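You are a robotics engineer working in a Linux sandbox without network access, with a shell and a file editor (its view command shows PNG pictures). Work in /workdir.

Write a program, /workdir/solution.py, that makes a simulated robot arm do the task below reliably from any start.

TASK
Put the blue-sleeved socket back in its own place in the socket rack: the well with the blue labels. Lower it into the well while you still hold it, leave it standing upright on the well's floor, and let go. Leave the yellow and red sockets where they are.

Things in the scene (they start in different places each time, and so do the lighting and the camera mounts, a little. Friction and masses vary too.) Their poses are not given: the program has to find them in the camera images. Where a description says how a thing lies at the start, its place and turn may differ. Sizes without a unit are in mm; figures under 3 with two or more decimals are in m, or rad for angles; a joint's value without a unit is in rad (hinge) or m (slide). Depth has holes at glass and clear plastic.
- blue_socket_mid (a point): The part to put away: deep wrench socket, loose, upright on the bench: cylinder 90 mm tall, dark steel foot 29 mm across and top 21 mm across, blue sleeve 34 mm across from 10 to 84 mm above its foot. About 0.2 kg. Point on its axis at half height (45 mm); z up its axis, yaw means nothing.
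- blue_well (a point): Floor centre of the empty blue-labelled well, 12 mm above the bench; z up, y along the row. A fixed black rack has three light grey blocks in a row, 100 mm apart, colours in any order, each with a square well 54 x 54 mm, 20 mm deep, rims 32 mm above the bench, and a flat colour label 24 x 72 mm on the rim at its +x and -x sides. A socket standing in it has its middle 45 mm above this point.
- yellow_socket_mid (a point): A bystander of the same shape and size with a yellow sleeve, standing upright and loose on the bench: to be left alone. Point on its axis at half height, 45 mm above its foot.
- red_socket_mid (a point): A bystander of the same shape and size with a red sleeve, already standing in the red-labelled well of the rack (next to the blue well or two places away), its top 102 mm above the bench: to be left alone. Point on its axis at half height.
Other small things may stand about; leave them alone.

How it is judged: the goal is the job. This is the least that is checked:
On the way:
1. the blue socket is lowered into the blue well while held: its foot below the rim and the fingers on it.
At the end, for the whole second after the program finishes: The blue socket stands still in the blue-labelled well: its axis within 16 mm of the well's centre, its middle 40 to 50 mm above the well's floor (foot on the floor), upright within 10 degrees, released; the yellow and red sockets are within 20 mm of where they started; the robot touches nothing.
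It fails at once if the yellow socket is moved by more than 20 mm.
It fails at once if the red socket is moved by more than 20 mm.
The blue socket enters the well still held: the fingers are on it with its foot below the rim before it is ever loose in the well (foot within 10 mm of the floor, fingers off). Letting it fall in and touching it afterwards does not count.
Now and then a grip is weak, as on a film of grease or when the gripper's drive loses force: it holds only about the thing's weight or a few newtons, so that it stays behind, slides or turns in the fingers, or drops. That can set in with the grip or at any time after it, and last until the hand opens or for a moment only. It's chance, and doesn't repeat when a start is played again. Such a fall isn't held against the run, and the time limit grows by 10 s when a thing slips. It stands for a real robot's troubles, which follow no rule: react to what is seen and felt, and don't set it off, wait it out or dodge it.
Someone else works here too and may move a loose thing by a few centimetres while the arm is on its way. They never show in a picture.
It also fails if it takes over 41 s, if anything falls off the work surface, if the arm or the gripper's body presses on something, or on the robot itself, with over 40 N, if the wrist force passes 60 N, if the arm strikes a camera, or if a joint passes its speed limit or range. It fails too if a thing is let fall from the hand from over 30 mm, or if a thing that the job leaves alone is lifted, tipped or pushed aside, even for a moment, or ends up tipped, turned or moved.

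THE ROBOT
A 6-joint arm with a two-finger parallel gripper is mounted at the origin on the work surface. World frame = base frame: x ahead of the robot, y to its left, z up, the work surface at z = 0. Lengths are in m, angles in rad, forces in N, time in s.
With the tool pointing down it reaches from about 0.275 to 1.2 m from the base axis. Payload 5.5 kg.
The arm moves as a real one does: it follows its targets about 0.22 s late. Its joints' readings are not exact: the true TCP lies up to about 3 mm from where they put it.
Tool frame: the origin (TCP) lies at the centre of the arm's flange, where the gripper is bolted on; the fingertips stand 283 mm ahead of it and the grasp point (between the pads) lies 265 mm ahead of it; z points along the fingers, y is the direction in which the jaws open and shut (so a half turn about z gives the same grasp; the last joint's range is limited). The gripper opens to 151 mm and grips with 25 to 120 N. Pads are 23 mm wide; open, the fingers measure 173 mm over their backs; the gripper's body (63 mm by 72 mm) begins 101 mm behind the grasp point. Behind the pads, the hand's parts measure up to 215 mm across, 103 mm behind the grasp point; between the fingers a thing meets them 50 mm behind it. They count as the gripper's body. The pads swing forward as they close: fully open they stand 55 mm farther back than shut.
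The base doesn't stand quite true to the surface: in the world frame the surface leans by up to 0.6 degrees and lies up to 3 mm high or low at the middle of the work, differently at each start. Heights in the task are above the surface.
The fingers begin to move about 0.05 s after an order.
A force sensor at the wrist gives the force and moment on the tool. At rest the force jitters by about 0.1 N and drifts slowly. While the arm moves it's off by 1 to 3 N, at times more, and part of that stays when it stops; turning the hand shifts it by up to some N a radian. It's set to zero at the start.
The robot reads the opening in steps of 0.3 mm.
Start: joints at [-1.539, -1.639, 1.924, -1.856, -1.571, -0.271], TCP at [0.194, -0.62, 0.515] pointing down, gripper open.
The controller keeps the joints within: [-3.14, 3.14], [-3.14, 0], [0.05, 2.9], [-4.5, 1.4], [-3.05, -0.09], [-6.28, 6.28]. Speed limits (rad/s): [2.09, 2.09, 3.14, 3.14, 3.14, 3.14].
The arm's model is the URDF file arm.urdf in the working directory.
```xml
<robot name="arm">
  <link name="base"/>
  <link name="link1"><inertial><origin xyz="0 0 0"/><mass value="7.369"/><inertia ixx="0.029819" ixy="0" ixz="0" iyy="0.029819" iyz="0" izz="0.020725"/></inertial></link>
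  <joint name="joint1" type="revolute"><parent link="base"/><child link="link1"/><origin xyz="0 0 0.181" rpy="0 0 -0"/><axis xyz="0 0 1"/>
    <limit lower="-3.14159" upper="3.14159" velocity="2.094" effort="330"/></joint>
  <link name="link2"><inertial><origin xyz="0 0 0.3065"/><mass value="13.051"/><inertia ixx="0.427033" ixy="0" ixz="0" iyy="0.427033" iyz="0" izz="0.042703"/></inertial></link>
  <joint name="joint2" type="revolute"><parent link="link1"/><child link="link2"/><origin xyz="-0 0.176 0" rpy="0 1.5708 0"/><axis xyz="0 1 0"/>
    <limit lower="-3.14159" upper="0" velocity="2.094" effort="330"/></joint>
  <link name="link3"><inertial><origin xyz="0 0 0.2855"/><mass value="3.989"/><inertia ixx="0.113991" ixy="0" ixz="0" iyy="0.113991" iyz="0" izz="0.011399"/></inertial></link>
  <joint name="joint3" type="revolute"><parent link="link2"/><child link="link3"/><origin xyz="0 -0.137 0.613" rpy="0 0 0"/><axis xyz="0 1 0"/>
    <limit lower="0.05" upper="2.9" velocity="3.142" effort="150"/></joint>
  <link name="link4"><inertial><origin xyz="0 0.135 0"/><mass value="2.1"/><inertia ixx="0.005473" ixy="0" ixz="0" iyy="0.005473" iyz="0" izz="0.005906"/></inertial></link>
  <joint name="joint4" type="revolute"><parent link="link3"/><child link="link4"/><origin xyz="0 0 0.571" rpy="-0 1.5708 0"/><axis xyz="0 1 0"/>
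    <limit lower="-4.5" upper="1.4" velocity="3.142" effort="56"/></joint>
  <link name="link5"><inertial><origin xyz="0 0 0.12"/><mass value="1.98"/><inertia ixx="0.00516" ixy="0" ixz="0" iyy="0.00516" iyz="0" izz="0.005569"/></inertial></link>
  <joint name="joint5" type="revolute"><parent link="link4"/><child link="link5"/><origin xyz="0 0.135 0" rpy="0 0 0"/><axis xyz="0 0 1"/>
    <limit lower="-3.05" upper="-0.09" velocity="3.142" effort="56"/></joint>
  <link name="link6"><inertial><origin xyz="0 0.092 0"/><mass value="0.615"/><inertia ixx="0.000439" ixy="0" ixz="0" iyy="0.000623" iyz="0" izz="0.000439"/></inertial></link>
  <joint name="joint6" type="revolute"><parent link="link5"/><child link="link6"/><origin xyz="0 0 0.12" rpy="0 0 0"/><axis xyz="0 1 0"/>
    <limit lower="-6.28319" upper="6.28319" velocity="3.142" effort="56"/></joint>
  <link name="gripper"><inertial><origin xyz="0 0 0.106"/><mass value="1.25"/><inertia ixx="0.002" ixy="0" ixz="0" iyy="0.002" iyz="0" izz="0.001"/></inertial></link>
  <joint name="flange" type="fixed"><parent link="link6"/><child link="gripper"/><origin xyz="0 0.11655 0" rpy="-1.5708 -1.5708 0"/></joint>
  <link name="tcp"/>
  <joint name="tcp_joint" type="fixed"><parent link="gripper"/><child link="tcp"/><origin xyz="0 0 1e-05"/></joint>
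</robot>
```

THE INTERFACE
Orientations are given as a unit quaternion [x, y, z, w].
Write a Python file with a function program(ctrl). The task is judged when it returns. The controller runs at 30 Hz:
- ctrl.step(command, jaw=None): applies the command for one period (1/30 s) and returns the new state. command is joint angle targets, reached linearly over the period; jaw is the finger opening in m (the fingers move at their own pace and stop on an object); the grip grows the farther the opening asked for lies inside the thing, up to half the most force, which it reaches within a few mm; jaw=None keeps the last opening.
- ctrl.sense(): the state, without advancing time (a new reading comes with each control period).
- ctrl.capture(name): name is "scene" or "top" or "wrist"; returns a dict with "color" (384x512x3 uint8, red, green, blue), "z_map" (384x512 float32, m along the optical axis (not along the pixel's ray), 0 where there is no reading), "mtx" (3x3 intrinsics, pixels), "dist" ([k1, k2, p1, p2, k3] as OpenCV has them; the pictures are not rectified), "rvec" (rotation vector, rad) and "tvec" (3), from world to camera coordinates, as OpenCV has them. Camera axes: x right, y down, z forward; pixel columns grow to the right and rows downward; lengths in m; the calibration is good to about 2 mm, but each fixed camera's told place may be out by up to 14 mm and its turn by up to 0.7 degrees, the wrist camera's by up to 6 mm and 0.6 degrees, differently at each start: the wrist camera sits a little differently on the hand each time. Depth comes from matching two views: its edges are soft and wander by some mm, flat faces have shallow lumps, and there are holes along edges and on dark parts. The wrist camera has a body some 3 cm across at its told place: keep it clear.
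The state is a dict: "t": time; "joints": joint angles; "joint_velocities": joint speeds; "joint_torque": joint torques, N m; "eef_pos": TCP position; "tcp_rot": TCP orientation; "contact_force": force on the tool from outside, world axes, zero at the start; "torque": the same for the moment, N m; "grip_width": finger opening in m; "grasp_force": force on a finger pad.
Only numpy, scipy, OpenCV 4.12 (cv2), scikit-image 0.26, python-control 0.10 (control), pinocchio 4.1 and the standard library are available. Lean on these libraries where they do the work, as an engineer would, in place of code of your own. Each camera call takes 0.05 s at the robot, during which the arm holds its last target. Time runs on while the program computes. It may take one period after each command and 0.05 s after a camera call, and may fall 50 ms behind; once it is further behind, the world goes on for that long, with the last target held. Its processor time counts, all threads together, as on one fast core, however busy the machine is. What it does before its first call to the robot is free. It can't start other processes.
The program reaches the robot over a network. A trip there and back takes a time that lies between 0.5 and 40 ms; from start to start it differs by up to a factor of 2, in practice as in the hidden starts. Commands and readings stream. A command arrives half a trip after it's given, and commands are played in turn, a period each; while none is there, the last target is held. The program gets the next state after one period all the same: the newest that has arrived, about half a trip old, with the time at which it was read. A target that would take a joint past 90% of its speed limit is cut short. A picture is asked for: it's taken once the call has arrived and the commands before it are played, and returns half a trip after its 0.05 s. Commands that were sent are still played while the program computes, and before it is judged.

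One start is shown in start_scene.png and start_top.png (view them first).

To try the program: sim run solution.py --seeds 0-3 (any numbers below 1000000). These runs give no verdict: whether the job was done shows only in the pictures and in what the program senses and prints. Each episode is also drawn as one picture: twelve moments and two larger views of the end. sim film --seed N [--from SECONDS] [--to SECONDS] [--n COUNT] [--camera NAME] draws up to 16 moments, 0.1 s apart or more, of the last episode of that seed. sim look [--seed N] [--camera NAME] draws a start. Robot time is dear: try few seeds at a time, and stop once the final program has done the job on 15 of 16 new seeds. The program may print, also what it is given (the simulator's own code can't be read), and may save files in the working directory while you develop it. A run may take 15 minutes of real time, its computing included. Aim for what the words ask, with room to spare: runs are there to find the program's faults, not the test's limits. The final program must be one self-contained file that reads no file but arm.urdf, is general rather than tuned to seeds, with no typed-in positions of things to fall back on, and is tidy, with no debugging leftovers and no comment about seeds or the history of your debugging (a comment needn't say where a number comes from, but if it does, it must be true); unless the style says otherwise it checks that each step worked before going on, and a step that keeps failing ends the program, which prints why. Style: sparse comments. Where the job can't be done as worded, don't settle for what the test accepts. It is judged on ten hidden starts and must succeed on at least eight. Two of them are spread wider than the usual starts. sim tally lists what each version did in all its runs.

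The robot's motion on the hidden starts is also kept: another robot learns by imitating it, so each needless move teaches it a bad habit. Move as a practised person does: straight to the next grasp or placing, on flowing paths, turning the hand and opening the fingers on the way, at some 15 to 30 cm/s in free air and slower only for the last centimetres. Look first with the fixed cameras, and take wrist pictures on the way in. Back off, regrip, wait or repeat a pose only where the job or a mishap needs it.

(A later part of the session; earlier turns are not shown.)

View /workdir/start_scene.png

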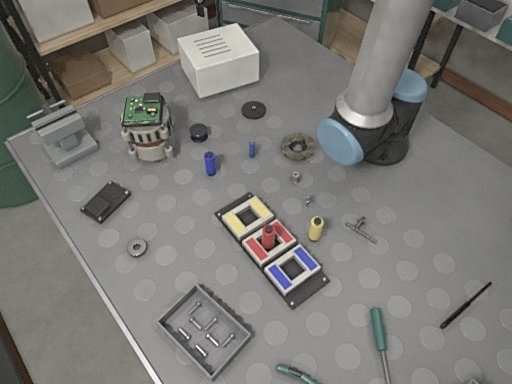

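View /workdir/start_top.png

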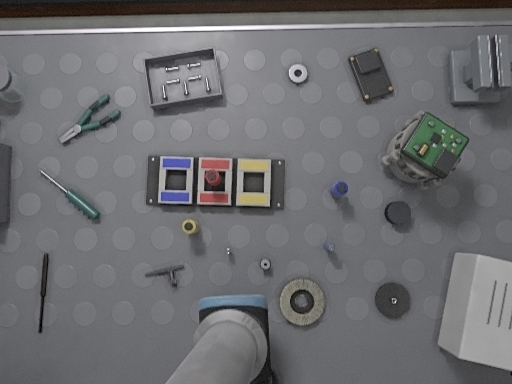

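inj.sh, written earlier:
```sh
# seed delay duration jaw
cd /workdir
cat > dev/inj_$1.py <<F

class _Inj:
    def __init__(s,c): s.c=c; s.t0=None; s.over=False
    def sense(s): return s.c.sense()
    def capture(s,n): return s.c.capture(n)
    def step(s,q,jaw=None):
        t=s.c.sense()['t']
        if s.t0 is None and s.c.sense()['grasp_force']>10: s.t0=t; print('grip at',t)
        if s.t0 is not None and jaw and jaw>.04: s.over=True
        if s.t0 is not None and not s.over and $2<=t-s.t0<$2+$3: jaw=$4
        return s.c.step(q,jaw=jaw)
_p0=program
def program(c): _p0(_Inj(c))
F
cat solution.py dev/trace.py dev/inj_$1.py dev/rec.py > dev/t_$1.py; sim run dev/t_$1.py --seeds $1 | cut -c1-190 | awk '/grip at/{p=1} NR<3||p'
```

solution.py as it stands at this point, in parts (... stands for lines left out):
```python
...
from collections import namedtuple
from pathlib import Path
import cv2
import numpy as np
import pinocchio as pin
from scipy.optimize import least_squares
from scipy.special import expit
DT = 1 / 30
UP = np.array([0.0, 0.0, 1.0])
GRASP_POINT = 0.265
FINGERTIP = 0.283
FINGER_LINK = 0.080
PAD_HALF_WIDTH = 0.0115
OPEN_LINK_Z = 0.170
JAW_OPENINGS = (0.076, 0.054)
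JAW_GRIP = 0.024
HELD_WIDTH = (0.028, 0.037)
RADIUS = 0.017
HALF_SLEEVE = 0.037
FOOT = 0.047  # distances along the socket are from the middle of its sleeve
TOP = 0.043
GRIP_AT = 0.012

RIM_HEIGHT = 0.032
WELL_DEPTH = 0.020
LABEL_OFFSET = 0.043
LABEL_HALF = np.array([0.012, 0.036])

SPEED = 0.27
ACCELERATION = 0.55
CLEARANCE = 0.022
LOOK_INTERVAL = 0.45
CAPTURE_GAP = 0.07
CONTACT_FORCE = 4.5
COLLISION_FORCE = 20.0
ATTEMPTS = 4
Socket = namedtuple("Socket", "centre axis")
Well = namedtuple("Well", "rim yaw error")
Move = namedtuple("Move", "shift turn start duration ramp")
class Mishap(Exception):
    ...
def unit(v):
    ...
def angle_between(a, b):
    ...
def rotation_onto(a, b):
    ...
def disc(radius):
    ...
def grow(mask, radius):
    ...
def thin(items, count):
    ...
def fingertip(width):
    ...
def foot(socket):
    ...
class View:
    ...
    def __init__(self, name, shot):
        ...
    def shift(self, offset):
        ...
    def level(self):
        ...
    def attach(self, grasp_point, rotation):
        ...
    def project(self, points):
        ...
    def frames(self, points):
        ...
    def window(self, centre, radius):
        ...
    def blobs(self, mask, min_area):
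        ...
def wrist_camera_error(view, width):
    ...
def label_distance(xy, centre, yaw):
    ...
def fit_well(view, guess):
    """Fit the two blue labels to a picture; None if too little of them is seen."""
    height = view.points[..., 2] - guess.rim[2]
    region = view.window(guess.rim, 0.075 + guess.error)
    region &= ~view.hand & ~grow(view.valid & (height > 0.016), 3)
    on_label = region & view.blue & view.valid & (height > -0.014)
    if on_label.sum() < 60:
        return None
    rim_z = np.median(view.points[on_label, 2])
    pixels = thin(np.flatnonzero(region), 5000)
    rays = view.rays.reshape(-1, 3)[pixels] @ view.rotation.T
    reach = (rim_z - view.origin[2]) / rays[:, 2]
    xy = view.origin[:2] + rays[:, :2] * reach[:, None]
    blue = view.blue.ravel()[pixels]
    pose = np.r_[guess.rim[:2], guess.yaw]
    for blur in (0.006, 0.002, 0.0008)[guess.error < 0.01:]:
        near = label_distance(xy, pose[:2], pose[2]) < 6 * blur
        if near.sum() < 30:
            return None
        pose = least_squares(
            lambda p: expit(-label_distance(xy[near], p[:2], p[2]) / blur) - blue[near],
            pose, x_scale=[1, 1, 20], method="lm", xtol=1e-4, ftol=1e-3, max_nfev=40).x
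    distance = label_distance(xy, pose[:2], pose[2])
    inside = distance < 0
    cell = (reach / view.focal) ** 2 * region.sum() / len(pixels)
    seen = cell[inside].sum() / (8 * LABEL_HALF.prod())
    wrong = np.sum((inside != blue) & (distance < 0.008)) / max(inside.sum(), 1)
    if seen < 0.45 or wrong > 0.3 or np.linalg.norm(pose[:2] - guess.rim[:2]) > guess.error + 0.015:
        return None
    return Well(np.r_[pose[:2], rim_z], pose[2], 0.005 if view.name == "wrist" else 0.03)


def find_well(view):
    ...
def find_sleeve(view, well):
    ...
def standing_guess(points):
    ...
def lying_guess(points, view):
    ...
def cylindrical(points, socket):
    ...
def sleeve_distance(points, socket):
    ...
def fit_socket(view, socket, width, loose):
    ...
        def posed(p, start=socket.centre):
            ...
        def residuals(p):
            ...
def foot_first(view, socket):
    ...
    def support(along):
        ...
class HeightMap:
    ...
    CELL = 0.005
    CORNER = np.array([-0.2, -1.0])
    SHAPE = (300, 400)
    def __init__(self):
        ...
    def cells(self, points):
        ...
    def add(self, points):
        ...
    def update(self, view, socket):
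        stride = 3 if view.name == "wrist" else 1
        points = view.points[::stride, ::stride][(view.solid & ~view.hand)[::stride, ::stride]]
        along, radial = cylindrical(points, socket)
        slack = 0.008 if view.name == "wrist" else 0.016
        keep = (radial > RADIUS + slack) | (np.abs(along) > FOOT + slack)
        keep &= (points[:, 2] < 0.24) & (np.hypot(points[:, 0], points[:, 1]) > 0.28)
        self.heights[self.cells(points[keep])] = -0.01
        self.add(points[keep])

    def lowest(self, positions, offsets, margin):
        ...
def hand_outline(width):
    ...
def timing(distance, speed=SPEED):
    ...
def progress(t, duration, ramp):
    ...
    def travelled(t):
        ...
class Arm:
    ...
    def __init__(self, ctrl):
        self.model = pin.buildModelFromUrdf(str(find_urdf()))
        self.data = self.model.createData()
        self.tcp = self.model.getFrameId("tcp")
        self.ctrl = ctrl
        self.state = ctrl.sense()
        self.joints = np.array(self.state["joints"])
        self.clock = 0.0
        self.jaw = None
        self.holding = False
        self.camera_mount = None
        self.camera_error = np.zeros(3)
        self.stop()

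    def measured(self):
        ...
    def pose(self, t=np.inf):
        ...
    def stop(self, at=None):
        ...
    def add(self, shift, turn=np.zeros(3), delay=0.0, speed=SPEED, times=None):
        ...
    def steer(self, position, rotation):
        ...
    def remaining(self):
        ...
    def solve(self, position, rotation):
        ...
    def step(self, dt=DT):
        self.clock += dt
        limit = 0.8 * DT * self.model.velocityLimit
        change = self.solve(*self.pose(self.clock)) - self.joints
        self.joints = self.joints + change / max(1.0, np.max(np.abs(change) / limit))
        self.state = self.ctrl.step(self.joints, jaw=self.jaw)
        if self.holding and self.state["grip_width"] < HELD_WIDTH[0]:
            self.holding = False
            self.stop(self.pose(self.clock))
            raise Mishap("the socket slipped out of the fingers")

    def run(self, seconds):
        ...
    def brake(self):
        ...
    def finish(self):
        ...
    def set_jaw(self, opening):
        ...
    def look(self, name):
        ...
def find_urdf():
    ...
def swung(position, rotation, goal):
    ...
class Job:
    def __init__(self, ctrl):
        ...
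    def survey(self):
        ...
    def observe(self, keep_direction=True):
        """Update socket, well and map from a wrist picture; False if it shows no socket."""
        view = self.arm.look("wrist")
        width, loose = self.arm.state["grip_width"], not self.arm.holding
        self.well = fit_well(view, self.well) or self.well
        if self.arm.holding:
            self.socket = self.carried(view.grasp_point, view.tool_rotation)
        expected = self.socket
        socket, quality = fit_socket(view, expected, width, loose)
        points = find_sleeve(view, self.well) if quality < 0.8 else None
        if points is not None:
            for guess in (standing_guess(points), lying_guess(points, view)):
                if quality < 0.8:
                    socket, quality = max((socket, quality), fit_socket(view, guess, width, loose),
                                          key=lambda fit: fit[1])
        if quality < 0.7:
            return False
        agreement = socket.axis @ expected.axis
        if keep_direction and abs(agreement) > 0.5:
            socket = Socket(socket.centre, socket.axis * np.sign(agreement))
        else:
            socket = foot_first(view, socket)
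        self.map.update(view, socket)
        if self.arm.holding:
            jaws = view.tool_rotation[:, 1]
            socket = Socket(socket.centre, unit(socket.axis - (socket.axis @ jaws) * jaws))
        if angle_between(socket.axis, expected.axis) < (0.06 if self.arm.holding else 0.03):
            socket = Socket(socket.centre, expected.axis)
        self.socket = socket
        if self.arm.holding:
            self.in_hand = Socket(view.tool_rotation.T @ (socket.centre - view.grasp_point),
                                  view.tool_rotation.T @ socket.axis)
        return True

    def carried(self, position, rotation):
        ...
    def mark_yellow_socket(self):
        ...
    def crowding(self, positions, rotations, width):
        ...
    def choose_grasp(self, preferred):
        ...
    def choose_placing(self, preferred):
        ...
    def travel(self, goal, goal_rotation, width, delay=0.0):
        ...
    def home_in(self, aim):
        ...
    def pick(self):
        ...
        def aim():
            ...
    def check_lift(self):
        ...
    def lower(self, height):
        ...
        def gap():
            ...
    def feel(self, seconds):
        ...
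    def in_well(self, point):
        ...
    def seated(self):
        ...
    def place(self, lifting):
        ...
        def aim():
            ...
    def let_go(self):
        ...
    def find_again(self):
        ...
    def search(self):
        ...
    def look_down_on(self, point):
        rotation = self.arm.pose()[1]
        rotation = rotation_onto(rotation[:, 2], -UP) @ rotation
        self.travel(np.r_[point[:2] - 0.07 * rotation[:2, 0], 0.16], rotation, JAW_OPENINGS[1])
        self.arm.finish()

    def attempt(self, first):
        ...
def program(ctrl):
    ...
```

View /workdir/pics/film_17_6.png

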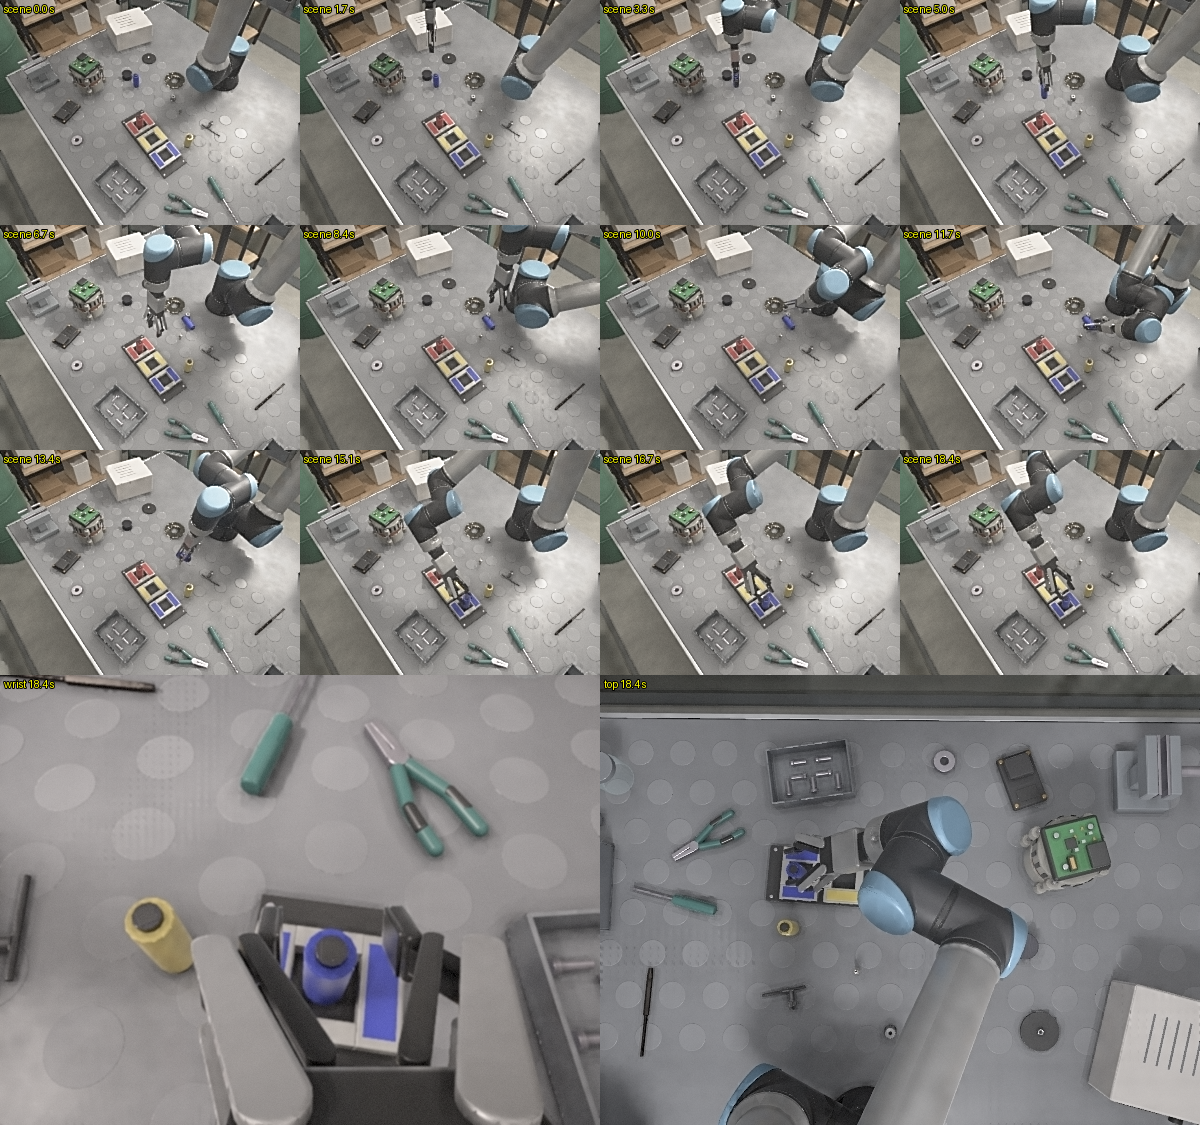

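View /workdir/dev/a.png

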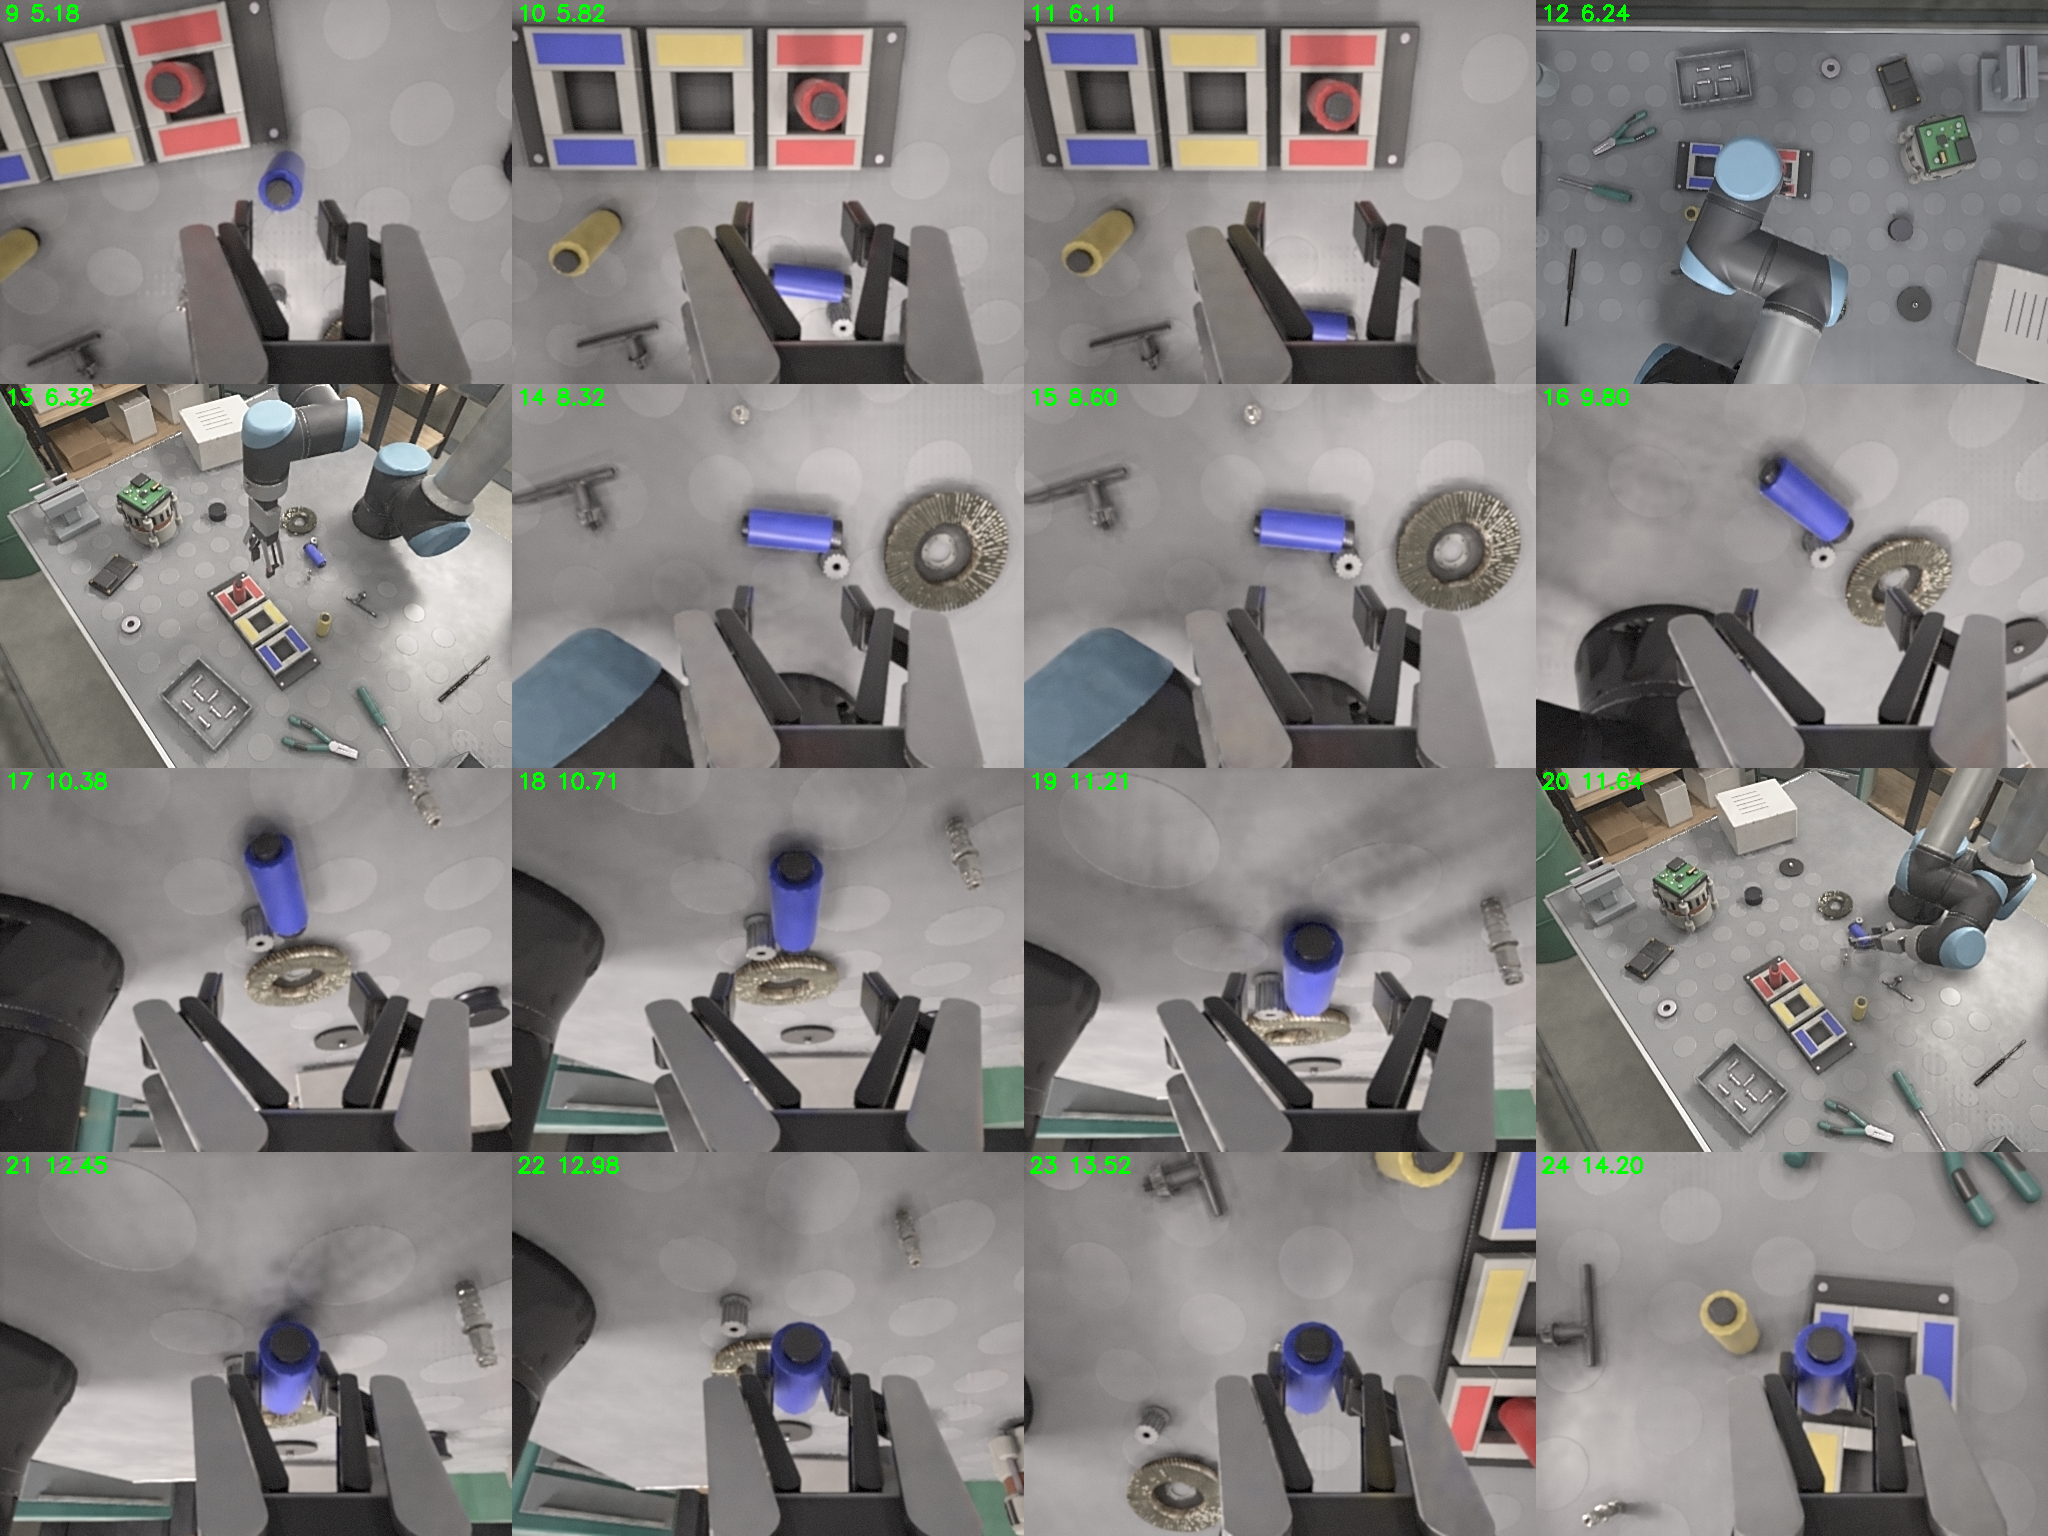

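```bash
cd /workdir; python3 - <<'E'
s=open('solution.py').read()
def rep(a,b):
    global s
    assert s.count(a)==1,a
    s=s.replace(a,b)
rep("""        keep &= (points[:, 2] < 0.24) & (np.hypot(points[:, 0], points[:, 1]) > 0.28)
""","""        from_base = np.hypot(points[:, 0], points[:, 1])
        keep &= points[:, 2] < np.where(from_base > NEAREST_REACH, 0.24, 0.08)
""")
rep("SPEED = 0.27\n","NEAREST_REACH = 0.29\nSPEED = 0.27\n")
rep("""        self.travel(np.r_[point[:2] - 0.07 * rotation[:2, 0], 0.16], rotation, JAW_OPENINGS[1])
""","""        xy = point[:2] - 0.07 * rotation[:2, 0]
        xy *= max(1.0, NEAREST_REACH / np.linalg.norm(xy))
        self.travel(np.r_[xy, 0.17], rotation, JAW_OPENINGS[0])
        self.arm.run(0.5)
        self.arm.jaw = JAW_OPENINGS[0]
""")
rep("""            self.holding = False
            self.stop(self.pose(self.clock))
            raise Mishap("the socket slipped out of the fingers")
""","""            self.lose_load()

    def lose_load(self):
        self.holding = False
        self.stop(self.pose(self.clock))
        raise Mishap("the socket slipped out of the fingers")
""")
rep("""                                  view.tool_rotation.T @ socket.axis)
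""","""                                  view.tool_rotation.T @ socket.axis)
            if np.linalg.norm(self.in_hand.centre) > HALF_SLEEVE + 0.02:
                self.arm.lose_load()
""")
rep("seen < 0.45","seen < 0.33")
open('solution.py','w').write(s)
E
(bash dev/inj.sh 7 1.15 0.25 0.04 > dev/o1 &  bash dev/inj.sh 4 1.0 0.1 0.0345 > dev/o2 & bash dev/inj.sh 5 2.0 0.25 0.04 > dev/o3 & bash dev/inj.sh 3 1.2 0.25 0.04 > dev/o4; wait); cat dev/o?
```

```text
seed 7: ran (17.52 s, 1.19 s of it while the program computed)
  peaks (forces smoothed over 0.04 s; joint_speed as a share of its limit): {'wrist_N': 11.2, 'joint_speed': 0.42}
    grip at 4.7833
    5.25 obs True [ 0.4451 -0.1442  0.0621] [ 0. -0.  1.] well [ 0.574  -0.1205  0.0358] hand [ 0.445  -0.1441  0.072 ] in [0.0001 0.0001 0.0127] w0.0318 F61
    5.99 obs True [ 0.5166 -0.1321  0.1064] [ 0. -0.  1.] well [ 0.5745 -0.1205  0.0361] hand [ 0.5105 -0.1331  0.1192] in [0.0004 0.     0.0127] w0.0318 F61
    6.4 s: the socket slipped out of the fingers
    6.73 obs False [ 0.5166 -0.1321  0.1064] [ 0. -0.  1.] well [ 0.5746 -0.1206  0.0367] hand [ 0.5738 -0.1205  0.1063] in  w0.0539 F0
    8.34 obs True [ 0.5845 -0.1295  0.0469] [ 0.93 -0.14  0.34] well [ 0.5741 -0.1208  0.0362] hand [ 0.5243 -0.1054  0.17  ] in  w0.0760 F0
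    8.64 obs True [ 0.5845 -0.1292  0.0465] [ 0.93 -0.14  0.34] well [ 0.5741 -0.1209  0.0362] hand [ 0.5241 -0.1053  0.17  ] in  w0.0760 F0
    9.29 obs True [ 0.585  -0.1296  0.0471] [ 0.93 -0.14  0.34] well [ 0.5741 -0.1208  0.0361] hand [ 0.5335 -0.1088  0.1698] in  w0.0760 F0
    9.74 obs True [ 0.5899 -0.1298  0.0492] [ 0.93 -0.14  0.34] well [ 0.5747 -0.1205  0.0366] hand [ 0.5668 -0.1208  0.1583] in  w0.0760 F0
    10.09 obs True [ 0.593  -0.1305  0.0502] [ 0.93 -0.11  0.35] well [ 0.5754 -0.1207  0.0371] hand [ 0.594  -0.1302  0.1356] in  w0.0760 F0
    10.72 obs False [ 0.593  -0.1305  0.0502] [ 0.93 -0.11  0.35] well [ 0.5754 -0.1207  0.0371] hand [ 0.6036 -0.1317  0.0756] in  w0.0760 F0
    11.82 obs True [ 0.5919 -0.1308  0.0623] [ 0.93 -0.11  0.35] well [ 0.5754 -0.1207  0.0371] hand [ 0.6039 -0.1317  0.0731] in [-0.002   0.0005  0.018 ] w0.0302 F61
    12.38 obs True [ 0.5939 -0.1301  0.1071] [ 0.83 -0.1   0.56] well [ 0.5756 -0.1211  0.0372] hand [ 0.6015 -0.131   0.1272] in [0.0035 0.0002 0.0213] w0.0289 F67
    12.93 obs True [ 0.5828 -0.1254  0.1094] [ 0.55 -0.07  0.83] well [ 0.5747 -0.1209  0.0365] hand [ 0.5826 -0.1256  0.1303] in [ 0.002  -0.0001  0.0209] w0.0289 F67
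    13.23 obs True [ 0.5776 -0.124   0.1106] [ 0.29 -0.04  0.96] well [ 0.5742 -0.1206  0.036 ] hand [ 0.5715 -0.1229  0.1302] in [0.0018 0.0006 0.0205] w0.0289 F67
    13.81 obs True [ 0.5749 -0.1212  0.0922] [ 0.01 -0.    1.  ] well [ 0.5736 -0.1213  0.0355] hand [ 0.562  -0.1189  0.1105] in [0.0025 0.0009 0.0211] w0.0289 F67
    14.75 obs True [ 0.5745 -0.1201  0.0625] [-0.  0.  1.] well [ 0.574  -0.1208  0.0356] hand [ 0.5622 -0.1188  0.079 ] in [0.002  0.     0.0206] w0.0289 F67
    15.93 obs True [ 0.5717 -0.1199  0.0624] [-0.  0.  1.] well [ 0.5735 -0.1214  0.0355] hand [ 0.5624 -0.119   0.1414] in  w0.0539 F0
    Done: the blue socket stands in the blue well.
    end t 16.2 /workdir/dev/r_18373352.pkl
seed 7 drawn, picture: /workdir/pics/film_21_7.png
1 run
seed 4: ran (15.65 s, 0.63 s of it while the program computed)
  peaks (forces smoothed over 0.04 s; joint_speed as a share of its limit): {'wrist_N': 9.61, 'joint_speed': 0.26}
    grip at 4.3167
    4.78 obs True [ 0.4813 -0.2608  0.065 ] [ 0. -0.  1.] well [ 0.6265 -0.0953  0.0367] hand [ 0.4816 -0.2607  0.0752] in [-0.0002  0.0002  0.012 ] w0.0318 F61
    5.35 obs True [ 0.5048 -0.2355  0.1071] [ 0. -0.  1.] well [ 0.6266 -0.096   0.0368] hand [ 0.5027 -0.2377  0.1191] in [0.     0.0003 0.0121] w0.0318 F61
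    5.6 s: the socket slipped out of the fingers
    6.08 obs False [ 0.5048 -0.2355  0.1071] [ 0. -0.  1.] well [ 0.6265 -0.0969  0.0364] hand [ 0.5772 -0.1522  0.1191] in  w0.0539 F0
    7.79 obs True [ 0.5267 -0.2056  0.0516] [0. 0. 1.] well [ 0.6261 -0.0961  0.0364] hand [ 0.472  -0.1594  0.17  ] in  w0.0760 F0
    8.03 obs True [ 0.5264 -0.2059  0.0518] [0. 0. 1.] well [ 0.6261 -0.096   0.0364] hand [ 0.4717 -0.1594  0.17  ] in  w0.0760 F0
    8.57 obs True [ 0.5254 -0.2054  0.052 ] [0. 0. 1.] well [ 0.6259 -0.0958  0.0363] hand [ 0.4865 -0.1719  0.1686] in  w0.0760 F0
    8.93 obs True [ 0.5266 -0.2047  0.0521] [0. 0. 1.] well [ 0.6265 -0.0961  0.0364] hand [ 0.5214 -0.2019  0.148 ] in  w0.0760 F0
    9.47 obs True [ 0.526  -0.2051  0.0517] [0. 0. 1.] well [ 0.6267 -0.0965  0.0367] hand [ 0.5266 -0.205   0.0821] in  w0.0760 F0
    10.64 obs True [ 0.5258 -0.2052  0.0653] [ 0. -0.  1.] well [ 0.6267 -0.0964  0.0368] hand [ 0.5256 -0.2048  0.0747] in [0.0003 0.0003 0.0123] w0.0318 F61
    11.18 obs True [ 0.5455 -0.1848  0.1067] [ 0. -0.  1.] well [ 0.6266 -0.0964  0.0365] hand [ 0.5432 -0.1869  0.1186] in [0.0002 0.0001 0.0121] w0.0318 F61
    11.45 obs True [ 0.5876 -0.1401  0.1068] [ 0. -0.  1.] well [ 0.6265 -0.0967  0.0364] hand [ 0.5845 -0.1431  0.1193] in [ 0.0003 -0.0001  0.0125] w0.0318 F61
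    12.03 obs True [ 0.6257 -0.0979  0.0927] [ 0. -0.  1.] well [ 0.6271 -0.0971  0.0363] hand [ 0.6254 -0.0975  0.1061] in [0.0003 0.0005 0.0124] w0.0318 F61
    12.93 obs True [ 0.6258 -0.0969  0.0635] [ 0. -0.  1.] well [ 0.6271 -0.0969  0.0364] hand [ 0.6259 -0.0967  0.0751] in [-0.0001  0.0002  0.0116] w0.0323 F42
    14.06 obs True [ 0.6248 -0.0963  0.0632] [ 0. -0.  1.] well [ 0.6268 -0.0963  0.0363] hand [ 0.6264 -0.097   0.1388] in  w0.0539 F0
    Done: the blue socket stands in the blue well.
    end t 14.3333 /workdir/dev/r_18370671.pkl
seed 4 drawn, picture: /workdir/pics/film_20_4.png
1 run
seed 5: ran (11.0 s, 0.71 s of it while the program computed)
  peaks (forces smoothed over 0.04 s; joint_speed as a share of its limit): {'wrist_N': 32.31, 'joint_speed': 0.35}
    grip at 5.7083
    6.17 obs True [0.505  0.1265 0.0625] [ 0. -0.  1.] well [0.6288 0.2503 0.0365] hand [0.5049 0.1268 0.0733] in [0.     0.0002 0.0126] w0.0318 F61
    6.74 obs True [0.5301 0.1506 0.1069] [0. 0. 1.] well [0.6282 0.2509 0.0363] hand [0.5275 0.1485 0.1191] in [0.0001 0.0003 0.0123] w0.0318 F61
    7.08 obs True [0.5888 0.2101 0.1067] [0. 0. 1.] well [0.6281 0.2514 0.0364] hand [0.5846 0.2051 0.1197] in [ 0.0001 -0.0005  0.0129] w0.0318 F61
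    7.65 obs True [0.6275 0.2502 0.0928] [0. 0. 1.] well [0.6282 0.2517 0.0366] hand [0.6274 0.2501 0.1065] in [-0.      0.0001  0.0127] w0.0318 F61
    8.28 obs True [0.6295 0.2505 0.0635] [-0. -0.  1.] well [0.628  0.2521 0.0365] hand [0.6296 0.251  0.0814] in [-0.0003  0.0005  0.018 ] w0.0318 F60
    9.42 obs True [0.6284 0.2504 0.0638] [-0. -0.  1.] well [0.6279 0.2521 0.0363] hand [0.6289 0.251  0.1441] in  w0.0539 F0
    Done: the blue socket stands in the blue well.
    end t 9.6833 /workdir/dev/r_18355221.pkl
seed 5 drawn, picture: /workdir/pics/film_19_5.png
1 run
seed 3: ran (18.89 s, 1.01 s of it while the program computed)
  peaks (forces smoothed over 0.04 s; joint_speed as a share of its limit): {'wrist_N': 15.93, 'joint_speed': 0.44}; upsets: ['blue_socket was moved 25 mm at 2.5 s']
    grip at 5.0167
    5.48 obs True [ 0.4665 -0.1083  0.0593] [ 0. -0.  1.] well [ 0.627  -0.0168  0.0346] hand [ 0.4665 -0.1086  0.0696] in [-0.0002 -0.0003  0.0122] w0.0318 F61
    6.15 obs True [ 0.4969 -0.0919  0.1057] [ 0. -0.  1.] well [ 0.627  -0.0163  0.0344] hand [ 0.494  -0.0936  0.118 ] in [-0.     -0.0002  0.0124] w0.0318 F61
    6.5 s: the socket slipped out of the fingers
    7.08 obs False [ 0.5593 -0.0407  0.0484] [ 0.47 -0.07  0.88] well [ 0.6275 -0.0154  0.0348] hand [ 0.6212 -0.0199  0.1168] in  w0.0539 F0
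    9.38 obs True [0.3008 0.1138 0.0154] [0.63 0.77 0.02] well [ 0.6275 -0.0154  0.0348] hand [0.3324 0.0359 0.17  ] in  w0.0760 F0
    9.64 obs True [0.3009 0.114  0.0151] [0.63 0.77 0.02] well [ 0.6275 -0.0154  0.0348] hand [0.3321 0.036  0.17  ] in  w0.0760 F0
    10.47 obs True [0.3007 0.1136 0.0156] [0.63 0.77 0.02] well [ 0.6275 -0.0154  0.0348] hand [0.3251 0.0594 0.1669] in  w0.0539 F0
    11.07 obs True [0.3013 0.1135 0.0152] [0.63 0.77 0.02] well [ 0.6275 -0.0154  0.0348] hand [0.3131 0.1049 0.1195] in  w0.0539 F0
    11.41 obs True [0.302  0.1138 0.0153] [0.63 0.77 0.02] well [ 0.6275 -0.0154  0.0348] hand [0.3093 0.1207 0.0893] in  w0.0539 F0
    11.92 obs True [0.3026 0.1142 0.015 ] [0.63 0.77 0.02] well [ 0.6275 -0.0154  0.0348] hand [0.3095 0.123  0.0332] in  w0.0539 F0
    12.92 obs True [0.3024 0.114  0.0263] [0.63 0.77 0.02] well [ 0.6275 -0.0154  0.0348] hand [0.3099 0.1235 0.0343] in [-0.0011  0.0002  0.0161] w0.0300 F61
    13.46 obs True [0.3256 0.1057 0.1176] [0.64 0.75 0.13] well [ 0.6275 -0.0154  0.0348] hand [0.3304 0.1151 0.128 ] in [-0.0012 -0.0002  0.0162] w0.0300 F61
    13.99 obs True [0.4334 0.0638 0.1205] [0.57 0.55 0.61] well [ 0.6261 -0.017   0.0332] hand [0.4316 0.0686 0.1368] in [-0.0011  0.0002  0.0164] w0.0300 F61
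    14.62 obs True [0.5766 0.0055 0.1062] [0.19 0.15 0.97] well [ 0.6268 -0.0168  0.034 ] hand [0.565  0.0054 0.1215] in [-0.0016  0.0007  0.0163] w0.0300 F61
    15.20 obs True [ 0.6256 -0.0161  0.0903] [0. 0. 1.] well [ 0.6268 -0.0168  0.034 ] hand [ 0.6164 -0.0207  0.104 ] in [-0.0015  0.0001  0.0162] w0.0300 F61
    16.13 obs True [ 0.6266 -0.0167  0.06  ] [-0.  0.  1.] well [ 0.6268 -0.0168  0.034 ] hand [ 0.6175 -0.021   0.0729] in [-0.0018  0.0004  0.0164] w0.0300 F61
    17.30 obs True [ 0.6246 -0.017   0.06  ] [-0.  0.  1.] well [ 0.6262 -0.0172  0.0336] hand [ 0.6177 -0.0214  0.1361] in  w0.0539 F0
    Done: the blue socket stands in the blue well.
    end t 17.575 /workdir/dev/r_18376229.pkl
seed 3 drawn, picture: /workdir/pics/film_22_3.png
1 run
```

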